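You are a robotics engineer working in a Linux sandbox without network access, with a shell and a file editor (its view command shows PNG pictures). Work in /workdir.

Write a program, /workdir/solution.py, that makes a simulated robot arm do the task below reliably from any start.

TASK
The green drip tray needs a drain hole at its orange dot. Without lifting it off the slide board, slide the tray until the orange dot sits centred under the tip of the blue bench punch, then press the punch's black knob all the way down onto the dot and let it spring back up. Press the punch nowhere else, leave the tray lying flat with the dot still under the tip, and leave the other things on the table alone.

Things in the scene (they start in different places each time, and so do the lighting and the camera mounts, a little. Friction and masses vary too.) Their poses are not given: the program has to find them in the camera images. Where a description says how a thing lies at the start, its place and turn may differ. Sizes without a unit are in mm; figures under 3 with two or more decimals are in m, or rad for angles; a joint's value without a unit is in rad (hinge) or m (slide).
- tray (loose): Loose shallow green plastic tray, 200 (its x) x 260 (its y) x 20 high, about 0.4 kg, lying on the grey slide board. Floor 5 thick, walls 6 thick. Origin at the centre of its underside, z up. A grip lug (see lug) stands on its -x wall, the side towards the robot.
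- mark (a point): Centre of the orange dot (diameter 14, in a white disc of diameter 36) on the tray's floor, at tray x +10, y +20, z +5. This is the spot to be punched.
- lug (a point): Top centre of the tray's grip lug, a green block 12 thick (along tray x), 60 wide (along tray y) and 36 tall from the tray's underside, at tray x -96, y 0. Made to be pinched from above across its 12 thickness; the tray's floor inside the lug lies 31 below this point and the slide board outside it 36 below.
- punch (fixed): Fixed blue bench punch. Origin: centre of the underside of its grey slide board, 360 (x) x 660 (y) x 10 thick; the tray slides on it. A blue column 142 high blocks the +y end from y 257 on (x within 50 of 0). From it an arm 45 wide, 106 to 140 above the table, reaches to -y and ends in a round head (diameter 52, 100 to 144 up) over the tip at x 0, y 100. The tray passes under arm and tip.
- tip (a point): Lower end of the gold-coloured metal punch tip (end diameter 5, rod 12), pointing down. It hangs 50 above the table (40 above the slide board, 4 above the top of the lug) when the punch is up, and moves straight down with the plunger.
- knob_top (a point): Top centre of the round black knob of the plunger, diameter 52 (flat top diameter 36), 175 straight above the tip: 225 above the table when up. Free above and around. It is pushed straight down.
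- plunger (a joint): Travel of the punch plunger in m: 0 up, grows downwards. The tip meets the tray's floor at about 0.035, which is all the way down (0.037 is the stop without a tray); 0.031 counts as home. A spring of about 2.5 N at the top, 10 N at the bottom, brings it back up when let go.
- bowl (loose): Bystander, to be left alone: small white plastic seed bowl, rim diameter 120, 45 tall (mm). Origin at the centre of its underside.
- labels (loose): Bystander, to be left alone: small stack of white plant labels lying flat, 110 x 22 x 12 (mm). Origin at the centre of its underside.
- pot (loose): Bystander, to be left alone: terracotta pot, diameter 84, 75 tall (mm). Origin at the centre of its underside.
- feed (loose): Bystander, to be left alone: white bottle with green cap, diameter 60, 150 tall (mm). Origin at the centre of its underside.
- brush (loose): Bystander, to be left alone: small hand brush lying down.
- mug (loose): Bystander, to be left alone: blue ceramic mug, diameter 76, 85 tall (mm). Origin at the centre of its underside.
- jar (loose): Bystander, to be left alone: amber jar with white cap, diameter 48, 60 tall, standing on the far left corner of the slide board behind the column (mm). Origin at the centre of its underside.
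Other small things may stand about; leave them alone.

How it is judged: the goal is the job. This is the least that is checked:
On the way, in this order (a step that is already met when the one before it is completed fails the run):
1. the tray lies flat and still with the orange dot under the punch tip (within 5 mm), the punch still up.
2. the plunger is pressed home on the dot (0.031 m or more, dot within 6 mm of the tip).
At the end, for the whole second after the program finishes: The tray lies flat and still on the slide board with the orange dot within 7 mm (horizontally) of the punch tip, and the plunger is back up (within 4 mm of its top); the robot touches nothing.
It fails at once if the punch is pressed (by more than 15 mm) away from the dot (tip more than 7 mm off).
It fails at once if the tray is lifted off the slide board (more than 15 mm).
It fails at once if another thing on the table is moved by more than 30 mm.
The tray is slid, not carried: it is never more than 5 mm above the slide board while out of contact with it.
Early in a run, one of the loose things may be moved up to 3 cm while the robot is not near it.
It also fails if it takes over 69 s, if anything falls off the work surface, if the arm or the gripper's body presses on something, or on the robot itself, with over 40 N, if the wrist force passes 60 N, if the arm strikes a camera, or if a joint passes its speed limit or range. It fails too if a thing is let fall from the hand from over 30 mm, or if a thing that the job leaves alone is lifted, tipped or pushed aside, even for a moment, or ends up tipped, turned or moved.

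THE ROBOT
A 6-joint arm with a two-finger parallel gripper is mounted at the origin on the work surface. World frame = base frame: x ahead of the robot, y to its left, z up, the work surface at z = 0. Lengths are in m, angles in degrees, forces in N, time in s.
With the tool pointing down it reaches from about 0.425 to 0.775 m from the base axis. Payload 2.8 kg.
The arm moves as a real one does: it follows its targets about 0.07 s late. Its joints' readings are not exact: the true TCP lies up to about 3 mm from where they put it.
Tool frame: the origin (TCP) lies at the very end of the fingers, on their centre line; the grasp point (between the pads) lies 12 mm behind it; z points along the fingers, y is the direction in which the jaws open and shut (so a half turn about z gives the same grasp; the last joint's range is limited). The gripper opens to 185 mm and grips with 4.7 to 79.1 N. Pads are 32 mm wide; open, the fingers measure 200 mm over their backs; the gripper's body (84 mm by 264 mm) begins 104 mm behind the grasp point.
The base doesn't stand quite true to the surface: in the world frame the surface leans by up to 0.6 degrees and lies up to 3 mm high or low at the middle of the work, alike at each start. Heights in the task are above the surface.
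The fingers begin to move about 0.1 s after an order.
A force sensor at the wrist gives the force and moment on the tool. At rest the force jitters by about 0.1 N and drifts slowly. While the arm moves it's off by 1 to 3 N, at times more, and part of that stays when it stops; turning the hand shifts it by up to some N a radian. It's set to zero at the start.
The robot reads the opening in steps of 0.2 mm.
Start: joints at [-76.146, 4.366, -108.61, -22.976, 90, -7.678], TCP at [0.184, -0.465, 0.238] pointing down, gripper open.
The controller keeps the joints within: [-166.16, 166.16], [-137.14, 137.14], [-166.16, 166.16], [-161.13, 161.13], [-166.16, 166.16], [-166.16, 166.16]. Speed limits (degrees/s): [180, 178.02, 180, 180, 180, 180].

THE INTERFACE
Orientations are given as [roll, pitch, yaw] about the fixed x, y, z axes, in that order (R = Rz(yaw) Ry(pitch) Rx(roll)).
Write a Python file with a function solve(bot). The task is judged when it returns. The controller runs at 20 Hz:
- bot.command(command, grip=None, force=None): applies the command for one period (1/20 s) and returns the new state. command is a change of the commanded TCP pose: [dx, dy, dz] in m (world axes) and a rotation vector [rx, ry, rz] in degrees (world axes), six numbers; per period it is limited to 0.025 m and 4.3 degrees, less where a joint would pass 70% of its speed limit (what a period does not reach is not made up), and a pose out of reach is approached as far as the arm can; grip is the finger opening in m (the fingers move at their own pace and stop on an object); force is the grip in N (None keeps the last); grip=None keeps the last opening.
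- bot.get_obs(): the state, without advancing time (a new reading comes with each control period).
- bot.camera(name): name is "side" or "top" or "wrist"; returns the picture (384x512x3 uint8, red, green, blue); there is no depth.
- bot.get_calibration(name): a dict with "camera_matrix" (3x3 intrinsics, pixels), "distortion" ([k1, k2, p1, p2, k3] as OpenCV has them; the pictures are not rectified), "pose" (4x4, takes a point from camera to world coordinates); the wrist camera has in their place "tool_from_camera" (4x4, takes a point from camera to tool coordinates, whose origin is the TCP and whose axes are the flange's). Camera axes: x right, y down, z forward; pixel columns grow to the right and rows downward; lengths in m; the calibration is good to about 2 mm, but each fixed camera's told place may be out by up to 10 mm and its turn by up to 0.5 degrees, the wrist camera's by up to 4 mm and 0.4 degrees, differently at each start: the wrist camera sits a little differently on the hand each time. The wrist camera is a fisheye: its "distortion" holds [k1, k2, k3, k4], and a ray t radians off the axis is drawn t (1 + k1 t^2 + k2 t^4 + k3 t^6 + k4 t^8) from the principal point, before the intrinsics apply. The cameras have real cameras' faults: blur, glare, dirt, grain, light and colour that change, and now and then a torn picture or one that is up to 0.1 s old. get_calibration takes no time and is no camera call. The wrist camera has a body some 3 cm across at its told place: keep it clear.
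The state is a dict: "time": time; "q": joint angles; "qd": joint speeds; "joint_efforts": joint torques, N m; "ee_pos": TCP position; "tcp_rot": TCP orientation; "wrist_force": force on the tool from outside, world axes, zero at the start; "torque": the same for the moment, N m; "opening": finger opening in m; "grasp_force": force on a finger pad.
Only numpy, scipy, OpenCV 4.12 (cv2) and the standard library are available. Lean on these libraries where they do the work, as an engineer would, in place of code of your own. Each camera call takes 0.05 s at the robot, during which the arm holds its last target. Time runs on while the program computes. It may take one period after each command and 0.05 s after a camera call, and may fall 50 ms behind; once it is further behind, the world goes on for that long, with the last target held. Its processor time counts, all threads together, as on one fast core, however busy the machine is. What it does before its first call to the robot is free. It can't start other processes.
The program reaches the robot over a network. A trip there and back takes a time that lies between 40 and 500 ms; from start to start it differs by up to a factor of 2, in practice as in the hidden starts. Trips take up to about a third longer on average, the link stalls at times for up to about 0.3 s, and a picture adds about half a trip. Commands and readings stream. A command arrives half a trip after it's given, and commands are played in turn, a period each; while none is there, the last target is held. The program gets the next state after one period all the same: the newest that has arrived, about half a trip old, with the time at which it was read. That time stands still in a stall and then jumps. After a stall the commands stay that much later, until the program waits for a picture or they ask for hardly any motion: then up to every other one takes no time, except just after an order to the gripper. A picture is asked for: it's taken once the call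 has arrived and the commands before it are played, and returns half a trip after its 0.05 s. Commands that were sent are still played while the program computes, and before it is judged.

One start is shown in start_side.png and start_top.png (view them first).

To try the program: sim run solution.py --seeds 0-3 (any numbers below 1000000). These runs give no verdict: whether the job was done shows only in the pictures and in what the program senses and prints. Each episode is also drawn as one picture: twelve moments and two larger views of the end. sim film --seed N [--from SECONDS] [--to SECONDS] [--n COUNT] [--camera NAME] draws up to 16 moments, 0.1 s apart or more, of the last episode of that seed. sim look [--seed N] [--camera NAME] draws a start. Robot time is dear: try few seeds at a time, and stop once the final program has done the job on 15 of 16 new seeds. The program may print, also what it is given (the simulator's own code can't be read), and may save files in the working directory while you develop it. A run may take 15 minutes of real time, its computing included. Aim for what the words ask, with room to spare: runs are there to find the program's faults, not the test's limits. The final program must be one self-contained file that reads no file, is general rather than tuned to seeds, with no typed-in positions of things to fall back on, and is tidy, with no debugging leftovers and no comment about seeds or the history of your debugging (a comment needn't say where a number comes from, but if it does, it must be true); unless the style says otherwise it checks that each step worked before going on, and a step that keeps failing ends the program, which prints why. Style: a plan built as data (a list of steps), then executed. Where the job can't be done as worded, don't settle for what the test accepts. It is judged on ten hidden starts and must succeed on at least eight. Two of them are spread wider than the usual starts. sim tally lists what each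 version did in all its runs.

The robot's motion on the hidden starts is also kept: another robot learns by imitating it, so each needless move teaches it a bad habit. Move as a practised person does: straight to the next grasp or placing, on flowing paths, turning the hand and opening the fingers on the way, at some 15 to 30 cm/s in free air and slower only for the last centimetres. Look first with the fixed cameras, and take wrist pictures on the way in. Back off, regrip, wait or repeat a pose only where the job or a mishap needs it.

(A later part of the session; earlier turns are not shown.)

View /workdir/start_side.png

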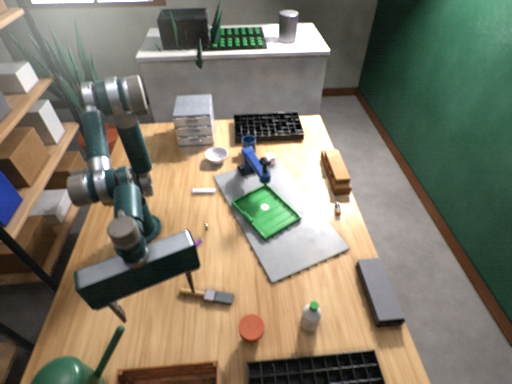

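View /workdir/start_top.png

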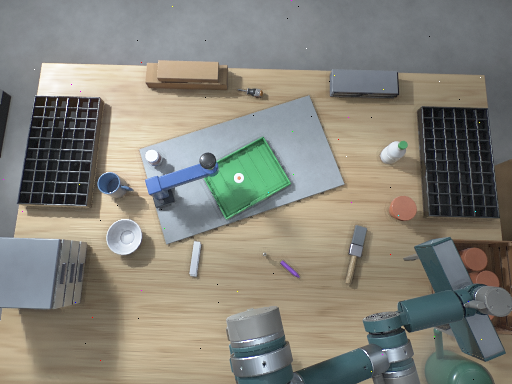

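```bash
cd /workdir; cat vis0.py > ex.py; cat >> ex.py <<'E'
import pickle,time
def solve(bot):
    log=[];pics=[]
    o=bot.get_obs(); S=dict(p=o['ee_pos'].copy(),R=Rot.from_euler('xyz',o['tcp_rot'],degrees=True),tag='')
    def step(p,R,grip=None,force=None):
        o=bot.command(np.r_[p-S['p'],(R*S['R'].inv()).as_rotvec(degrees=True)],grip=grip,force=force); S['p'],S['R']=p,R
        log.append(dict(o,cp=p,tag=S['tag'])); return o
    def move(tag,p,R,T,grip=None):
        S['tag']=tag; p0,R0=S['p'],S['R']; rv=(R*R0.inv()).as_rotvec(); n=int(T*20)
        for i in range(1,n+1):
            u=i/n; s=u*u*(3-2*u); step(p0+s*(p-p0),Rot.from_rotvec(s*rv)*R0,grip)
    def hold(n,grip=None,force=None):
        for i in range(n): step(S['p'],S['R'],grip,force)
    def pic(n):
        if n=='wrist': hold(4)
        im=bot.camera(n); pics.append(dict(name=n,img=im,cal=bot.get_calibration(n),obs=bot.get_obs(),tag=S['tag'])); return im
    im=pic('top'); pic('side'); pic('wrist')
    t,p=coarse(im,bot.get_calibration('top')); print(t,p)
    def hand(yaw,tilt): return Rot.from_euler('z',yaw)*Rot.from_euler('x',tilt,degrees=True)*Rot.from_euler('xyz',[180,0,-90],degrees=True)
    R=hand(t[3],28); ax=R.as_matrix()[:,2]
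    g=np.r_[t[1],t[2],0]+rz(t[3])@[-.096,-.005,.032]
    move('hover',g-ax*.09+[0,0,.03],R,2.5,.08); pic('wrist')
    move('down',g,R,1.5); S['tag']='grip'; hold(20,0,25); pic('wrist')
    g2=np.r_[p[1],p[2],0]+rz(t[3])@[-.106,-.025,.032]
    move('slide',g2,R,2); pic('wrist'); pic('top'); pic('side')
    S['tag']='open'; hold(10,.05); pic('wrist')
    move('up',g2-ax*.1+[0,0,.16],hand(t[3],10),1.5); pic('wrist')
    k=np.r_[p[1],p[2],.25]
    move('over',k,hand(t[3],0),1.5,0); pic('wrist')
    move('press',k-[0,0,.05],S['R'],2); hold(10); f0=log[-1]['wrist_force'][2]; S['tag']='creep'
    for i in range(100):
        o=step(S['p']-[0,0,.0002],S['R'])
        if o['wrist_force'][2]>22: break
    hold(10); pic('side'); move('lift',k,S['R'],2); hold(6)
    pickle.dump(dict(log=log,pics=pics,t=t,p=p),open('/workdir/d/ex.pkl','wb'))
E
sim run ex.py --seeds 0; python3 -c "
import pickle,numpy as np,cv2
np.set_printoptions(precision=4,suppress=True,linewidth=200)
D=pickle.load(open('d/ex.pkl','rb'))
for i,l in enumerate(D['log']):
    if i%3==0 or l['tag'] in('grip','creep'):print(l['tag'],round(l['time'],2),l['cp'],(l['ee_pos']-l['cp'])*1000,l['wrist_force'].round(1),l['torque'].round(2),round(l['opening'],4),round(l['grasp_force'],1))
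w=[cv2.resize(p['img'][...,::-1],None,fx=1.5,fy=1.5,interpolation=cv2.INTER_CUBIC) for p in D['pics'] if p['name']=='wrist'][1:]
cv2.imwrite('m.png',np.vstack([np.hstack(w[i:i+2]) for i in (0,2,4)]))
"
```

View /workdir/m.png

```text
seed 0: ran (24.8 s, 0.52 s of it while the program computed)
  peaks (forces smoothed over 0.04 s; joint_speed as a share of its limit): {'wrist_N': 37.45, 'joint_speed': 0.45}
  printed:
    (np.float32(0.84048104), np.float64(0.5550000000000004), np.float64(-0.034999999999999365), np.float64(0.0)) (np.float32(1.433028), np.float64(0.5000000000000003), np.float64(0.1500000000000008), np.float64(0.20943951023931956))
seed 0 drawn, picture: /workdir/pics/film_3_0.png
1 run
 0.41 [ 0.1834 -0.4646  0.2377] [-0.0011  0.0018 -0.0058] [-0.2 -0.1  0.1] [ 0.01 -0.02  0.  ] 0.1846 0.0
 0.56 [ 0.1834 -0.4646  0.2377] [ 0.0088  0.0083 -0.014 ] [-0.2 -0.   0. ] [ 0.01 -0.   -0.  ] 0.1846 0.0
hover 1.43 [ 0.1863 -0.4607  0.2367] [-2.8564 -3.9522  0.9897] [ 0.   0.1 -0.2] [-0.  0.  0.] 0.1846 0.0
hover 1.57 [ 0.1944 -0.4494  0.2339] [ -9.2351 -14.109    4.9879] [-0.7 -0.5  0.3] [-0.06  0.06 -0.  ] 0.173 0.0
hover 1.73 [ 0.207  -0.4319  0.2295] [-14.2558 -20.637    6.6795] [-0.2  0.2 -0.2] [-0.04  0.04  0.  ] 0.1457 0.0
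hover 1.88 [ 0.2234 -0.4091  0.2237] [-17.875  -25.5072   7.4716] [-0.2 -0.3  0.1] [-0.08  0.02  0.  ] 0.1176 0.0
hover 2.02 [ 0.2429 -0.382   0.2169] [-21.1033 -30.2704   8.7991] [ 0.3  0.  -0.2] [-0.11  0.    0.  ] 0.0894 0.0
hover 2.17 [ 0.2648 -0.3516  0.2093] [-23.6339 -33.9394   9.7958] [-0.8 -0.2  0.2] [-0.14 -0.02  0.  ] 0.0804 0.0
hover 2.33 [ 0.2884 -0.3189  0.201 ] [-25.397  -36.5163  10.4896] [0.1 0.5 0.6] [-0.21 -0.01 -0.01] 0.08 0.0
hover 2.48 [ 0.3129 -0.2849  0.1925] [-26.3975 -38.0174  11.0477] [-0.3  0.1  0. ] [-0.26 -0.04 -0.01] 0.08 0.0
hover 2.62 [ 0.3377 -0.2505  0.1838] [-27.7824 -40.6806  13.5813] [ 0.3 -0.7  0.7] [-0.31 -0.02 -0.  ] 0.08 0.0
hover 2.77 [ 0.362  -0.2169  0.1753] [-27.175  -40.0679  13.7588] [ 1.1  0.3 -0.5] [-0.35 -0.04  0.01] 0.08 0.0
hover 2.92 [ 0.3851 -0.1848  0.1673] [-27.0205 -36.8145  12.3857] [ 1.3  0.1 -0.1] [-0.4  -0.03 -0.  ] 0.08 0.0
hover 3.08 [ 0.4063 -0.1554  0.1599] [-25.0809 -33.7322  11.4823] [0.7 0.7 1.2] [-0.46 -0.07 -0.  ] 0.08 0.0
hover 3.23 [ 0.4249 -0.1296  0.1534] [-22.1825 -29.6976  10.4188] [ 0.7 -0.9  1.1] [-0.51 -0.07 -0.02] 0.08 0.0
hover 3.38 [ 0.4401 -0.1085  0.1481] [-18.4836 -24.4989   9.0404] [ 0.6 -0.5  0.4] [-0.56 -0.06 -0.04] 0.08 0.0
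hover 3.52 [ 0.4513 -0.093   0.1442] [-13.9725 -18.1311   7.3329] [1.5 0.1 0.3] [-0.59 -0.06 -0.02] 0.08 0.0
hover 3.67 [ 0.4577 -0.084   0.1419] [ -8.3094 -10.7494   5.294 ] [ 0.6 -0.   0.9] [-0.59 -0.07 -0.03] 0.08 0.0
hover 3.83 [ 0.459  -0.0823  0.1415] [-2.2482 -2.768   2.1232] [ 1.5 -0.1  0.8] [-0.62 -0.08 -0.04] 0.08 0.0
hover 3.98 [ 0.459  -0.0823  0.1415] [-0.1772 -0.2406  0.8577] [ 0.8 -0.4  0.9] [-0.68 -0.03 -0.01] 0.08 0.0
down 4.33 [ 0.459  -0.0811  0.1384] [ 0.2012 -1.5497  4.1085] [ 0.5 -0.1  1.1] [-0.65 -0.01 -0.01] 0.08 0.0
down 4.48 [ 0.459  -0.0779  0.1301] [ 0.6402 -4.6277 10.1556] [ 0.8 -0.4  1.5] [-0.67 -0.02 -0.02] 0.08 0.0
down 4.63 [ 0.459  -0.0731  0.1178] [ 0.1576 -6.0336 14.0825] [ 0.9 -0.2  0.8] [-0.65 -0.02 -0.01] 0.08 0.0
down 4.78 [ 0.459  -0.0674  0.1029] [ 0.2344 -7.2369 17.556 ] [ 0.5 -0.7  1.1] [-0.65 -0.02 -0.01] 0.08 0.0
down 4.93 [ 0.459  -0.0611  0.0867] [ 0.0722 -7.7295 19.0528] [1.2 0.1 1.2] [-0.66 -0.04 -0.02] 0.08 0.0
down 5.08 [ 0.459  -0.0549  0.0705] [-0.0495 -7.6808 19.0868] [ 0.8 -0.4  0.6] [-0.66 -0.04 -0.02] 0.08 0.0
down 5.23 [ 0.459  -0.0491  0.0556] [-0.2033 -7.0558 17.58  ] [ 1.1 -0.8  0.9] [-0.66 -0.04 -0.02] 0.08 0.0
down 5.38 [ 0.459  -0.0444  0.0434] [-0.3968 -5.8288 14.5304] [ 0.9 -0.   1. ] [-0.67 -0.05 -0.02] 0.08 0.0
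down 5.53 [ 0.459  -0.0412  0.0351] [-0.6236 -3.9919  9.9194] [ 1.  -0.5  0.9] [-0.66 -0.03 -0.02] 0.08 0.0
down 5.68 [ 0.459 -0.04   0.032] [-0.7832 -1.6138  3.8573] [ 1.1 -0.2  1. ] [-0.67 -0.04 -0.01] 0.08 0.0
grip 5.73 [ 0.459 -0.04   0.032] [-0.717 -0.881  1.98 ] [ 1.3 -0.5  1.3] [-0.66 -0.04 -0.02] 0.08 0.0
grip 5.78 [ 0.459 -0.04   0.032] [-0.6186 -0.4164  0.7691] [ 0.9 -0.4  0.8] [-0.66 -0.05 -0.02] 0.08 0.0
grip 5.83 [ 0.459 -0.04   0.032] [-0.5153 -0.2105  0.2145] [ 0.8 -0.1  0.5] [-0.67 -0.04 -0.01] 0.08 0.0
grip 5.88 [ 0.459 -0.04   0.032] [-0.2998 -0.2461  0.2558] [ 1.  -0.4  1.4] [-0.65 -0.05 -0.02] 0.08 0.0
grip 5.93 [ 0.459 -0.04   0.032] [-0.2312 -0.2654  0.2906] [ 1.  -0.2  0.9] [-0.66 -0.07 -0.02] 0.0769 0.0
grip 5.98 [ 0.459 -0.04   0.032] [-0.216  -0.285   0.3011] [ 0.8 -0.4  1. ] [-0.66 -0.05 -0.03] 0.0698 0.0
grip 6.03 [ 0.459 -0.04   0.032] [-0.2323 -0.267   0.2877] [ 1.  -0.4  0.9] [-0.66 -0.04 -0.02] 0.0611 0.0
grip 6.08 [ 0.459 -0.04   0.032] [-0.2263 -0.2706  0.2958] [ 1.  -0.3  0.9] [-0.66 -0.05 -0.02] 0.052 0.0
grip 6.13 [ 0.459 -0.04   0.032] [-0.2288 -0.2776  0.2906] [ 0.9 -0.4  1. ] [-0.67 -0.05 -0.03] 0.0426 0.0
grip 6.18 [ 0.459 -0.04   0.032] [-0.2308 -0.2723  0.2934] [ 0.9 -0.4  1. ] [-0.66 -0.04 -0.02] 0.0333 0.0
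grip 6.23 [ 0.459 -0.04   0.032] [-0.2371 -0.2639  0.2835] [ 0.9 -0.3  1. ] [-0.65 -0.03 -0.03] 0.0239 0.0
grip 6.28 [ 0.459 -0.04   0.032] [-0.2526 -0.2917  0.2874] [-0.4 -0.9  1.3] [-0.73  0.19  0.1 ] 0.0146 0.5
grip 6.33 [ 0.459 -0.04   0.032] [-0.2133 -0.1017  0.2933] [ 0.7 -1.6 -2.3] [-1.33 -0.16 -0.39] 0.012 25.0
grip 6.38 [ 0.459 -0.04   0.032] [-0.2109 -0.0572  0.3044] [ 0.5  0.3 -1.6] [-0.84 -0.18 -0.02] 0.012 25.0
grip 6.43 [ 0.459 -0.04   0.032] [-0.1871 -0.0742  0.3185] [ 0.8 -0.3 -0.9] [-0.9  -0.2  -0.02] 0.012 25.0
grip 6.48 [ 0.459 -0.04   0.032] [-0.1861 -0.0882  0.3196] [ 0.8 -0.2 -0.9] [-0.9  -0.17 -0.03] 0.012 25.0
grip 6.53 [ 0.459 -0.04   0.032] [-0.182  -0.0878  0.3249] [ 0.9 -0.3 -0.8] [-0.91 -0.19 -0.02] 0.012 25.0
grip 6.58 [ 0.459 -0.04   0.032] [-0.183  -0.0794  0.3235] [ 1.  -0.3 -0.8] [-0.92 -0.2  -0.03] 0.012 25.0
grip 6.63 [ 0.459 -0.04   0.032] [-0.1851 -0.0763  0.3202] [ 0.8 -0.2 -0.8] [-0.9  -0.18 -0.03] 0.012 25.0
grip 6.68 [ 0.459 -0.04   0.032] [-0.1833 -0.0681  0.3306] [ 1.  -0.4 -1. ] [-0.91 -0.2  -0.02] 0.012 25.0
grip 6.73 [ 0.459 -0.04   0.032] [-0.1894 -0.0696  0.3204] [ 1.  -0.3 -0.8] [-0.9  -0.2  -0.03] 0.012 25.0
grip 6.78 [ 0.459 -0.04   0.032] [-0.1739 -0.0817  0.3355] [ 0.8 -0.2 -0.8] [-0.89 -0.18 -0.01] 0.012 25.0
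grip 6.83 [ 0.459 -0.04   0.032] [-0.1791 -0.0801  0.3272] [ 0.6 -0.2 -0.8] [-0.92 -0.2  -0.01] 0.012 25.0
grip 6.88 [ 0.459 -0.04   0.032] [-0.179  -0.0701  0.3306] [ 0.8 -0.3 -1. ] [-0.9  -0.2  -0.02] 0.012 25.0
slide 7.24 [ 0.458  -0.0374  0.032 ] [ 0.9119 -2.7596  0.4613] [ 0.3 -0.1 -1.2] [-0.9   0.    0.07] 0.012 25.0
slide 7.39 [ 0.4551 -0.03    0.032 ] [ 4.1089 -9.0723  1.1432] [ 1.5 -1.5 -2. ] [-1.12  0.01 -0.19] 0.012 25.0
slide 7.54 [ 0.4506 -0.0187  0.032 ] [  5.258  -13.0374   0.9148] [ 1.4 -0.8 -2.4] [-1.03  0.   -0.16] 0.012 25.0
slide 7.69 [ 0.445  -0.0044  0.032 ] [  6.2769 -16.0306   0.8327] [ 0.8 -0.6 -2.1] [-1.    0.01 -0.13] 0.012 25.0
slide 7.84 [0.4384 0.0122 0.032 ] [  7.5843 -19.0946   0.8873] [ 1.5 -1.  -2.2] [-1.05  0.01 -0.17] 0.012 25.0
slide 7.99 [0.4314 0.0302 0.032 ] [  8.0387 -20.5873   0.8247] [ 0.4 -1.5 -2.5] [-1.05  0.02 -0.15] 0.012 25.0
slide 8.14 [0.4241 0.0487 0.032 ] [  8.2519 -21.2755   0.835 ] [ 0.6 -1.2 -2.4] [-1.04  0.05 -0.14] 0.012 25.0
slide 8.29 [0.4169 0.0669 0.032 ] [  8.3181 -21.1834   1.4947] [ 1.3 -0.7 -3.6] [-1.14  0.25 -0.07] 0.012 25.0
slide 8.44 [0.4101 0.084  0.032 ] [  8.2613 -20.2239   2.6138] [ 0.4 -0.7 -3.9] [-1.26  0.4  -0.02] 0.012 25.1
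slide 8.59 [0.4042 0.0992 0.032 ] [  7.2758 -17.9877   2.5477] [ 0.8 -0.4 -4.6] [-1.25  0.43 -0.03] 0.012 25.1
slide 8.74 [0.3993 0.1116 0.032 ] [  5.9318 -14.7935   2.4541] [ 1.2 -0.2 -3.9] [-1.24  0.41 -0.02] 0.012 25.1
slide 8.89 [0.3958 0.1204 0.032 ] [  4.2065 -10.6506   2.3593] [ 0.5 -0.5 -4.1] [-1.22  0.42 -0.02] 0.012 25.1
slide 9.04 [0.3941 0.1247 0.032 ] [ 2.2214 -5.5415  2.0642] [ 0.5 -0.3 -3.6] [-1.2   0.39 -0.03] 0.012 25.1
slide 9.19 [0.394 0.125 0.032] [ 0.3101 -0.876   1.2856] [ 0.8 -0.5 -3.3] [-1.1   0.28 -0.06] 0.012 25.1
open 9.94 [0.394 0.125 0.032] [-0.038  -0.2612  0.7765] [ 1.3 -0.5 -2.9] [-1.03  0.13 -0.09] 0.012 25.0
open 10.09 [0.394 0.125 0.032] [-0.0504 -0.2558  0.7641] [ 1.1 -0.6 -2.7] [-1.    0.13 -0.08] 0.012 25.0
open 10.24 [0.394 0.125 0.032] [0.3452 0.0917 1.1934] [ 1.  -0.5  1.3] [-0.66 -0.04 -0.02] 0.0324 0.0
open 10.39 [0.394 0.125 0.032] [0.3456 0.0881 1.1877] [ 1.1 -0.5  0.9] [-0.66 -0.06 -0.02] 0.049 0.0
open 10.54 [0.394 0.125 0.032] [0.3238 0.088  1.1752] [ 1.1 -0.5  1.1] [-0.66 -0.05 -0.03] 0.0499 0.0
up 10.9 [0.394  0.1244 0.0352] [ 0.3374  0.6906 -1.9822] [ 1.1 -0.4  1.3] [-0.67 -0.05 -0.03] 0.0499 0.0
up 11.05 [0.394  0.1215 0.0504] [ -1.731    3.876  -17.2311] [ 1.7  0.1 -0.1] [-0.65 -0.08 -0.02] 0.0499 0.0
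up 11.2 [0.394  0.1168 0.0756] [ -3.8641   5.4154 -30.9876] [ 0.2  0.1 -0.4] [-0.68 -0.04 -0.02] 0.0499 0.0
up 11.35 [0.394  0.1107 0.1077] [ -3.2101   6.6417 -38.9312] [ 0.4 -0.5  0.5] [-0.61 -0.03 -0.01] 0.0499 0.0
up 11.5 [0.394  0.1039 0.1438] [ -2.5962   7.4788 -43.3704] [ 0.7 -0.5 -1. ] [-0.56 -0.05 -0.01] 0.0499 0.0
up 11.65 [0.394  0.0969 0.1808] [ -1.9249   7.6792 -44.3641] [ 1.3 -0.5  1.4] [-0.51 -0.04 -0.01] 0.0499 0.0
up 11.8 [0.394  0.0902 0.2159] [ -1.3475   7.2601 -42.0975] [ 0.6 -0.3  1. ] [-0.42 -0.03 -0.01] 0.0499 0.0
up 11.95 [0.394  0.0845 0.246 ] [ -0.8784   6.2165 -36.5898] [ 2.  -0.8  0.4] [-0.37 -0.06 -0.02] 0.0499 0.0
up 12.1 [0.394  0.0803 0.2682] [ -0.441    4.5496 -27.6788] [ 0.8 -0.3  0.5] [-0.32 -0.03 -0.01] 0.0499 0.0
up 12.25 [0.394  0.0782 0.2795] [ -0.0068   2.2496 -15.281 ] [0.8 0.5 1. ] [-0.27 -0.02 -0.01] 0.0499 0.0
up 12.4 [0.394  0.0781 0.2803] [ 0.3447 -0.1614 -2.7808] [ 0.3 -0.1  0.7] [-0.26 -0.02  0.  ] 0.0499 0.0
over 12.76 [0.3943 0.0783 0.2802] [-0.7536 -0.6566 -0.3872] [ 0.9 -0.1  0.3] [-0.25 -0.04 -0.  ] 0.0499 0.0
over 12.91 [0.3992 0.0815 0.2788] [-5.1445 -3.7553  1.867 ] [ 1.  -0.6  0.2] [-0.27 -0.04 -0.01] 0.0499 0.0
over 13.06 [0.4086 0.088  0.2761] [-11.6006  -7.5686   4.8247] [ 0.5 -0.5  0.8] [-0.25 -0.    0.01] 0.0295 0.0
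over 13.21 [0.4215 0.0967 0.2724] [-14.8029 -10.2051   5.4685] [ 0.8 -0.8  0.4] [-0.23 -0.01  0.  ] 0.0039 0.0
over 13.36 [0.4365 0.1069 0.2682] [-17.0895 -11.7399   5.4241] [ 1.1 -0.5  0.1] [-0.21 -0.01  0.  ] 0.0004 0.0
over 13.51 [0.4523 0.1176 0.2636] [-18.2645 -12.3455   5.4873] [0.6 0.2 0.2] [-0.16 -0.03 -0.01] 0.0004 0.0
over 13.66 [0.4677 0.1281 0.2592] [-17.9671 -11.9906   5.204 ] [ 0.7 -0.3  0.2] [-0.11 -0.03 -0.01] 0.0004 0.0
over 13.81 [0.4814 0.1374 0.2553] [-16.1779 -10.648    4.5176] [ 0.3 -0.5  0.4] [-0.07 -0.04 -0.02] 0.0004 0.0
over 13.96 [0.4921 0.1447 0.2522] [-12.883   -8.3105   3.4443] [-0.  -0.2  0.8] [-0.03 -0.05 -0.  ] 0.0004 0.0
over 14.11 [0.4986 0.1491 0.2504] [-7.9572 -5.1239  2.1989] [1.1 0.2 0.3] [ 0.01 -0.06  0.  ] 0.0004 0.0
over 14.26 [0.5  0.15 0.25] [-1.8988 -1.3981  0.9121] [ 1.1 -0.  -0.4] [ 0.03 -0.06  0.01] 0.0004 0.0
over 14.41 [0.5  0.15 0.25] [ 0.186  -0.2481  0.5599] [ 0.7 -0.4  0.2] [-0.03 -0.01  0.01] 0.0004 0.0
press 14.77 [0.5    0.15   0.2492] [ 0.1977 -0.2685  1.3572] [ 0.9 -0.4 -0. ] [-0.   -0.03  0.01] 0.0004 0.0
press 14.92 [0.5   0.15  0.247] [ 0.9567 -0.1472  4.1706] [ 0.9 -0.6 -0.3] [-0.   -0.02  0.  ] 0.0004 0.0
press 15.07 [0.5    0.15   0.2435] [2.1151 0.0386 8.0154] [ 0.7 -0.2  0.6] [-0.   -0.01 -0.  ] 0.0004 0.0
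press 15.22 [0.5    0.15   0.2392] [ 0.9249 -0.1407  7.5057] [ 0.9 -0.3 -0.1] [-0.01 -0.02 -0.01] 0.0004 0.0
press 15.37 [0.5    0.15   0.2342] [ 0.3838 -0.2357  7.0358] [ 0.8 -0.4 -0.2] [-0.01 -0.03 -0.01] 0.0004 0.0
press 15.52 [0.5    0.15   0.2287] [ 0.2249 -0.2699  7.1288] [ 0.4 -0.5  0.1] [-0.01 -0.02  0.  ] 0.0004 0.0
press 15.67 [0.5    0.15   0.2231] [ 0.1212 -0.2764  7.1506] [ 1.3 -0.2 -0.3] [-0.   -0.04  0.  ] 0.0004 0.0
press 15.82 [0.5    0.15   0.2176] [ 0.137  -0.2868  7.0839] [-1.1 -0.6  3.6] [-0.1   0.46 -0.02] 0.0004 1.6
press 15.97 [0.5    0.15   0.2124] [ 0.1627 -0.3012  6.952 ] [-2.3 -1.1  4.2] [-0.33  0.77 -0.03] 0.0004 2.1
press 16.12 [0.5    0.15   0.2078] [ 0.1892 -0.3059  6.2772] [-2.7 -2.   5.5] [-0.5   0.88 -0.04] 0.0004 2.7
press 16.27 [0.5    0.15   0.2041] [ 0.2072 -0.3431  5.3577] [-3.5 -2.3  6.6] [-0.52  1.07 -0.03] 0.0004 3.2
press 16.4 [0.5    0.15   0.2014] [ 0.2231 -0.3568  4.5682] [-4.5 -2.7  7.2] [-0.63  1.19 -0.04] 0.0004 3.6
press 16.57 [0.5    0.15   0.2001] [ 0.2174 -0.373   3.0242] [-3.1 -1.8  7.4] [-0.53  0.99 -0.04] 0.0004 3.8
press 16.72 [0.5  0.15 0.2 ] [ 0.2417 -0.3661  1.8871] [-4.8 -2.   7.9] [-0.61  1.35 -0.05] 0.0004 4.0
press 16.87 [0.5  0.15 0.2 ] [ 0.2486 -0.3705  1.0893] [-4.5 -2.4  7.9] [-0.63  1.33 -0.05] 0.0004 4.0
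press 17.02 [0.5  0.15 0.2 ] [ 0.2471 -0.3787  1.0795] [-4.6 -2.4  7.9] [-0.65  1.36 -0.05] 0.0004 4.0
creep 17.17 [0.5    0.15   0.1998] [ 0.2453 -0.3735  1.2804] [-4.7 -2.5  8. ] [-0.65  1.36 -0.04] 0.0004 4.0
creep 17.22 [0.5    0.15   0.1996] [ 0.2438 -0.3696  1.4726] [-4.6 -2.5  7.9] [-0.64  1.35 -0.05] 0.0004 4.0
creep 17.27 [0.5    0.15   0.1994] [ 0.2489 -0.3818  1.6777] [-4.6 -2.4  7.8] [-0.66  1.34 -0.04] 0.0004 4.0
creep 17.32 [0.5    0.15   0.1992] [ 0.2558 -0.3885  1.8853] [-4.8 -2.6  7.6] [-0.65  1.42 -0.05] 0.0004 3.9
creep 17.37 [0.5   0.15  0.199] [ 0.258  -0.3713  2.0295] [-5.4 -2.7  8. ] [-0.69  1.54 -0.06] 0.0004 4.0
creep 17.42 [0.5    0.15   0.1988] [ 0.2548 -0.3752  2.0218] [-5.1 -2.7  7.8] [-0.69  1.46 -0.05] 0.0004 4.1
creep 17.47 [0.5    0.15   0.1986] [ 0.2603 -0.3736  1.9832] [-5.  -3.   8.1] [-0.69  1.45 -0.05] 0.0004 4.1
creep 17.52 [0.5    0.15   0.1984] [ 0.2544 -0.3802  1.9414] [-5.2 -2.8  8. ] [-0.71  1.46 -0.06] 0.0004 4.1
creep 17.57 [0.5    0.15   0.1982] [ 0.2484 -0.3643  1.9229] [-5.3 -2.7  7.7] [-0.71  1.47 -0.05] 0.0004 4.1
creep 17.62 [0.5   0.15  0.198] [ 0.2631 -0.3694  1.9294] [-5.3 -2.8  8. ] [-0.73  1.48 -0.05] 0.0004 4.2
creep 17.67 [0.5    0.15   0.1978] [ 0.2595 -0.3839  1.9295] [-5.5 -3.   8.2] [-0.72  1.5  -0.05] 0.0004 4.2
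creep 17.72 [0.5    0.15   0.1976] [ 0.264  -0.3866  1.94  ] [-5.7 -2.5  8.1] [-0.73  1.5  -0.05] 0.0004 4.2
creep 17.77 [0.5    0.15   0.1974] [ 0.2735 -0.3758  1.9592] [-5.7 -2.9  8.2] [-0.73  1.52 -0.05] 0.0004 4.2
creep 17.82 [0.5    0.15   0.1972] [ 0.2662 -0.3804  1.9539] [-5.6 -2.9  8.5] [-0.73  1.52 -0.06] 0.0004 4.3
creep 17.87 [0.5   0.15  0.197] [ 0.264  -0.3774  1.9512] [-5.5 -2.8  8.5] [-0.74  1.52 -0.05] 0.0004 4.3
creep 17.92 [0.5    0.15   0.1968] [ 0.2564 -0.3849  1.946 ] [-5.5 -2.7  8.5] [-0.75  1.54 -0.06] 0.0004 4.3
creep 17.97 [0.5    0.15   0.1966] [ 0.2711 -0.381   1.9668] [-5.5 -2.9  8.7] [-0.76  1.53 -0.06] 0.0004 4.3
creep 18.02 [0.5    0.15   0.1964] [ 0.2737 -0.3876  1.9668] [-5.7 -2.8  8.6] [-0.77  1.54 -0.04] 0.0004 4.3
creep 18.07 [0.5    0.15   0.1962] [ 0.2748 -0.3847  1.9709] [-5.5 -2.7  9. ] [-0.77  1.54 -0.05] 0.0004 4.4
creep 18.12 [0.5   0.15  0.196] [ 0.2657 -0.3825  1.9733] [-5.3 -2.8  8.9] [-0.79  1.55 -0.06] 0.0004 4.4
creep 18.17 [0.5    0.15   0.1958] [ 0.2652 -0.3856  1.9654] [-5.4 -2.8  8.8] [-0.79  1.56 -0.05] 0.0004 4.4
creep 18.22 [0.5    0.15   0.1956] [ 0.2719 -0.3889  1.9766] [-5.7 -2.6  8.9] [-0.66  1.6  -0.06] 0.0004 4.4
creep 18.27 [0.5    0.15   0.1954] [ 0.2655 -0.3902  1.9701] [-5.7 -2.4  8.8] [-0.65  1.6  -0.04] 0.0004 4.4
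creep 18.32 [0.5    0.15   0.1952] [ 0.2755 -0.4024  1.9766] [-5.6 -2.7  9. ] [-0.67  1.6  -0.05] 0.0004 4.5
creep 18.37 [0.5   0.15  0.195] [ 0.2744 -0.4031  1.9872] [-5.8 -2.8  9.1] [-0.69  1.61 -0.05] 0.0004 4.5
creep 18.42 [0.5    0.15   0.1948] [ 0.2703 -0.3879  1.9927] [-5.8 -2.7  9.1] [-0.67  1.62 -0.05] 0.0004 4.5
creep 18.47 [0.5    0.15   0.1946] [ 0.2794 -0.4022  2.0026] [-5.7 -2.8  9. ] [-0.68  1.63 -0.05] 0.0004 4.5
creep 18.52 [0.5    0.15   0.1944] [ 0.2877 -0.4023  2.0121] [-5.8 -2.8  9.3] [-0.7   1.64 -0.05] 0.0004 4.6
creep 18.57 [0.5    0.15   0.1942] [ 0.2806 -0.4048  2.0009] [-5.9 -2.6  9.5] [-0.7   1.64 -0.06] 0.0004 4.6
creep 18.62 [0.5   0.15  0.194] [ 0.2805 -0.3933  2.0072] [-6.  -2.7  9.4] [-0.71  1.65 -0.07] 0.0004 4.6
creep 18.67 [0.5    0.15   0.1938] [ 0.2887 -0.4042  2.0157] [-6.1 -2.8  9.3] [-0.72  1.65 -0.05] 0.0004 4.6
creep 18.72 [0.5    0.15   0.1936] [ 0.2727 -0.402   2.0053] [-6.  -2.7  9.4] [-0.73  1.68 -0.06] 0.0004 4.6
creep 18.77 [0.5    0.15   0.1934] [ 0.2772 -0.3922  2.0082] [-6.2 -2.8  9.4] [-0.72  1.69 -0.05] 0.0004 4.7
creep 18.82 [0.5    0.15   0.1932] [ 0.2873 -0.4056  2.0205] [-6.2 -2.5  9.4] [-0.74  1.69 -0.05] 0.0004 4.7
creep 18.87 [0.5   0.15  0.193] [ 0.2867 -0.4054  2.0325] [-6.  -2.8  9.5] [-0.74  1.7  -0.04] 0.0004 4.7
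creep 18.92 [0.5    0.15   0.1928] [ 0.2909 -0.3931  2.0351] [-6.  -2.9  9.4] [-0.76  1.7  -0.06] 0.0004 4.7
creep 18.97 [0.5    0.15   0.1926] [ 0.2898 -0.4056  2.0329] [-6.2 -2.8  9.5] [-0.77  1.71 -0.07] 0.0004 4.7
creep 19.02 [0.5    0.15   0.1924] [ 0.2983 -0.3911  2.05  ] [-6.1 -3.2  9.5] [-0.77  1.72 -0.07] 0.0004 4.8
creep 19.07 [0.5    0.15   0.1922] [ 0.2914 -0.4029  2.0394] [-6.2 -3.1  9.6] [-0.78  1.72 -0.06] 0.0004 4.8
creep 19.12 [0.5   0.15  0.192] [ 0.2923 -0.401   2.0482] [-6.1 -3.   9.9] [-0.79  1.73 -0.06] 0.0004 4.8
creep 19.17 [0.5    0.15   0.1918] [ 0.2968 -0.4042  2.0579] [-6.  -2.9  9.8] [-0.79  1.74 -0.07] 0.0004 4.8
creep 19.22 [0.5    0.15   0.1916] [ 0.2966 -0.4089  2.0553] [-6.2 -2.8  9.8] [-0.79  1.75 -0.05] 0.0004 4.9
creep 19.27 [0.5    0.15   0.1914] [ 0.2882 -0.4195  2.0421] [-6.4 -2.9  9.8] [-0.8   1.76 -0.06] 0.0004 4.9
creep 19.32 [0.5    0.15   0.1912] [ 0.2861 -0.3986  2.0556] [-6.3 -3.   9.7] [-0.8   1.76 -0.06] 0.0004 4.9
creep 19.37 [0.5   0.15  0.191] [ 0.2859 -0.4139  2.0522] [-6.6 -3.2  9.7] [-0.82  1.77 -0.06] 0.0004 4.9
creep 19.42 [0.5    0.15   0.1908] [ 0.2895 -0.4145  2.0547] [-6.4 -3.2  9.9] [-0.82  1.78 -0.06] 0.0004 4.9
creep 19.47 [0.5    0.15   0.1906] [ 0.3001 -0.4047  2.0755] [-6.6 -3.1  9.9] [-0.84  1.79 -0.06] 0.0004 5.0
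creep 19.52 [0.5    0.15   0.1904] [ 0.3012 -0.4076  2.0766] [-6.4 -3.1 10.2] [-0.83  1.81 -0.05] 0.0004 5.0
creep 19.57 [0.5    0.15   0.1902] [ 0.2994 -0.4163  2.0701] [-6.3 -3.2 10.2] [-0.83  1.8  -0.05] 0.0004 5.0
creep 19.62 [0.5  0.15 0.19] [ 0.2982 -0.4144  2.0784] [-6.3 -3.  10.2] [-0.84  1.82 -0.06] 0.0004 5.0
creep 19.67 [0.5    0.15   0.1898] [ 0.3016 -0.414   2.0755] [-6.6 -2.9 10.2] [-0.85  1.82 -0.05] 0.0004 5.1
creep 19.72 [0.5    0.15   0.1896] [ 0.2854 -0.4187  2.0612] [-6.6 -3.1 10.5] [-0.87  1.82 -0.06] 0.0004 5.1
creep 19.77 [0.5    0.15   0.1894] [ 0.2892 -0.3977  2.0792] [-6.5 -3.1 10.4] [-0.88  1.83 -0.05] 0.0004 5.1
creep 19.82 [0.5    0.15   0.1892] [ 0.3129 -0.4242  2.1028] [-6.8 -3.  10.6] [-0.77  1.86 -0.05] 0.0004 5.1
creep 19.87 [0.5   0.15  0.189] [ 0.3062 -0.434   2.1014] [-6.8 -2.9 10.4] [-0.73  1.87 -0.06] 0.0004 5.1
creep 19.92 [0.5    0.15   0.1888] [ 0.3038 -0.4229  2.0859] [-6.7 -2.8 10.5] [-0.75  1.88 -0.06] 0.0004 5.2
creep 19.97 [0.5    0.15   0.1886] [ 0.3076 -0.431   2.0924] [-6.7 -2.9 10.7] [-0.75  1.89 -0.07] 0.0004 5.2
creep 20.02 [0.5    0.15   0.1884] [ 0.3044 -0.4203  2.1029] [-6.8 -2.6 10.5] [-0.76  1.9  -0.07] 0.0004 5.2
creep 20.07 [0.5    0.15   0.1882] [ 0.3119 -0.4313  2.103 ] [-6.7 -2.7 10.5] [-0.75  1.91 -0.04] 0.0004 5.2
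creep 20.12 [0.5   0.15  0.188] [ 0.3089 -0.4209  2.1092] [-7.  -2.7 10.8] [-0.77  1.91 -0.05] 0.0004 5.2
creep 20.17 [0.5    0.15   0.1878] [ 0.3538 -0.4162  2.2128] [-10.2  -3.3  14.9] [-0.96  2.75 -0.07] 0.0004 7.4
creep 20.22 [0.5    0.15   0.1876] [ 0.371  -0.4183  2.379 ] [-11.9  -3.7  16.6] [-1.07  3.16 -0.06] 0.0004 8.2
creep 20.27 [0.5    0.15   0.1874] [ 0.3885 -0.4168  2.5305] [-13.4  -3.9  18.2] [-1.14  3.55 -0.08] 0.0004 9.1
creep 20.32 [0.5    0.15   0.1872] [ 0.4164 -0.4174  2.6987] [-15.1  -4.4  20.5] [-1.25  4.01 -0.1 ] 0.0004 10.1
creep 20.37 [0.5   0.15  0.187] [ 0.4403 -0.4106  2.86  ] [-17.   -4.8  22.5] [-1.35  4.46 -0.08] 0.0004 11.1
creep 20.42 [0.5   0.15  0.187] [ 0.4645 -0.4021  2.8167] [-18.7  -5.   24.5] [-1.42  4.91 -0.1 ] 0.0004 12.1
creep 20.47 [0.5   0.15  0.187] [ 0.4906 -0.4112  2.7768] [-20.6  -5.   26.4] [-1.39  5.4  -0.09] 0.0004 13.1
creep 20.52 [0.5   0.15  0.187] [ 0.5139 -0.4081  2.7433] [-22.3  -5.2  28.5] [-1.49  5.82 -0.09] 0.0004 14.1
creep 20.57 [0.5   0.15  0.187] [ 0.51   -0.3977  2.7136] [-22.7  -5.3  29. ] [-1.5   5.93 -0.08] 0.0004 14.5
creep 20.62 [0.5   0.15  0.187] [ 0.5163 -0.3987  2.7065] [-22.4  -5.2  28.7] [-1.5   5.89 -0.09] 0.0004 14.3
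creep 20.67 [0.5   0.15  0.187] [ 0.5085 -0.4079  2.6938] [-22.4  -5.2  28.6] [-1.5   5.89 -0.08] 0.0004 14.2
creep 20.72 [0.5   0.15  0.187] [ 0.5142 -0.3984  2.7117] [-22.5  -5.2  28.7] [-1.5   5.88 -0.08] 0.0004 14.2
creep 20.77 [0.5   0.15  0.187] [ 0.531  -0.4044  2.7217] [-22.4  -5.2  28.6] [-1.49  5.89 -0.08] 0.0004 14.2
creep 20.82 [0.5   0.15  0.187] [ 0.5205 -0.4023  2.7132] [-22.3  -5.2  28.6] [-1.51  5.89 -0.08] 0.0004 14.2
creep 20.87 [0.5   0.15  0.187] [ 0.5191 -0.4109  2.6974] [-22.5  -5.1  28.5] [-1.5   5.89 -0.09] 0.0004 14.2
lift 21.14 [0.5    0.15   0.1871] [ 0.5142 -0.4027  2.5854] [-22.5  -5.2  28.6] [-1.5   5.89 -0.09] 0.0004 14.2
lift 21.29 [0.5    0.15   0.1888] [ 0.5251 -0.4066  0.9443] [-22.3  -5.2  28.4] [-1.48  5.89 -0.1 ] 0.0004 14.2
lift 21.44 [0.5    0.15   0.1921] [ 0.5171 -0.401  -2.4123] [-22.3  -5.2  28.8] [-1.49  5.88 -0.08] 0.0004 14.3
lift 21.59 [0.5    0.15   0.1968] [ 0.1679 -0.4631 -6.6546] [ 2.5 -0.5  9. ] [-0.16 -0.43  0.02] 0.0004 4.9
lift 21.74 [0.5    0.15   0.2026] [ 0.1652 -0.4503 -8.8042] [2.5 0.1 8.7] [-0.04 -0.46  0.02] 0.0004 4.4
lift 21.89 [0.5    0.15   0.2092] [ 0.132  -0.4294 -9.8206] [3.  0.3 7.4] [ 0.13 -0.62  0.02] 0.0004 3.8
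lift 22.04 [0.5    0.15   0.2161] [  0.1097  -0.4224 -10.5262] [3.6 1.4 6.3] [ 0.34 -0.78  0.03] 0.0004 3.1
lift 22.19 [0.5    0.15   0.2232] [  0.064   -0.4054 -10.9214] [4.6 2.4 4.4] [ 0.55 -0.97  0.03] 0.0004 2.4
lift 22.34 [0.5    0.15   0.2301] [ -0.5028  -0.5376 -10.3753] [3.8 0.9 2.8] [ 0.18 -0.76  0.03] 0.0004 1.5
lift 22.49 [0.5    0.15   0.2364] [-0.9186 -0.6104 -8.7511] [ 0.5 -0.1 -0.2] [ 0.01 -0.03  0.  ] 0.0004 0.0
lift 22.64 [0.5    0.15   0.2419] [-0.621  -0.5699 -6.8797] [ 0.4 -0.4 -0. ] [-0.   -0.03 -0.  ] 0.0004 0.0
lift 22.79 [0.5    0.15   0.2462] [-0.1289 -0.4805 -4.616 ] [ 1.  -0.  -0.1] [ 0.02 -0.04  0.01] 0.0004 0.0
lift 22.94 [0.5   0.15  0.249] [ 0.0154 -0.4625 -2.6568] [0.7 0.1 0.2] [ 0.01 -0.03  0.  ] 0.0004 0.0
lift 23.09 [0.5  0.15 0.25] [ 0.09   -0.4434 -0.5125] [ 0.8 -0.4  0.1] [-0.   -0.03 -0.01] 0.0004 0.0
lift 23.24 [0.5  0.15 0.25] [ 0.1304 -0.4496  0.8094] [ 0.6 -0.2  0.1] [ 0.01 -0.03 -0.  ] 0.0004 0.0
lift 23.39 [0.5  0.15 0.25] [ 0.0819 -0.4502  0.8054] [ 0.7 -0.  -0.2] [ 0.01 -0.03  0.  ] 0.0004 0.0
```

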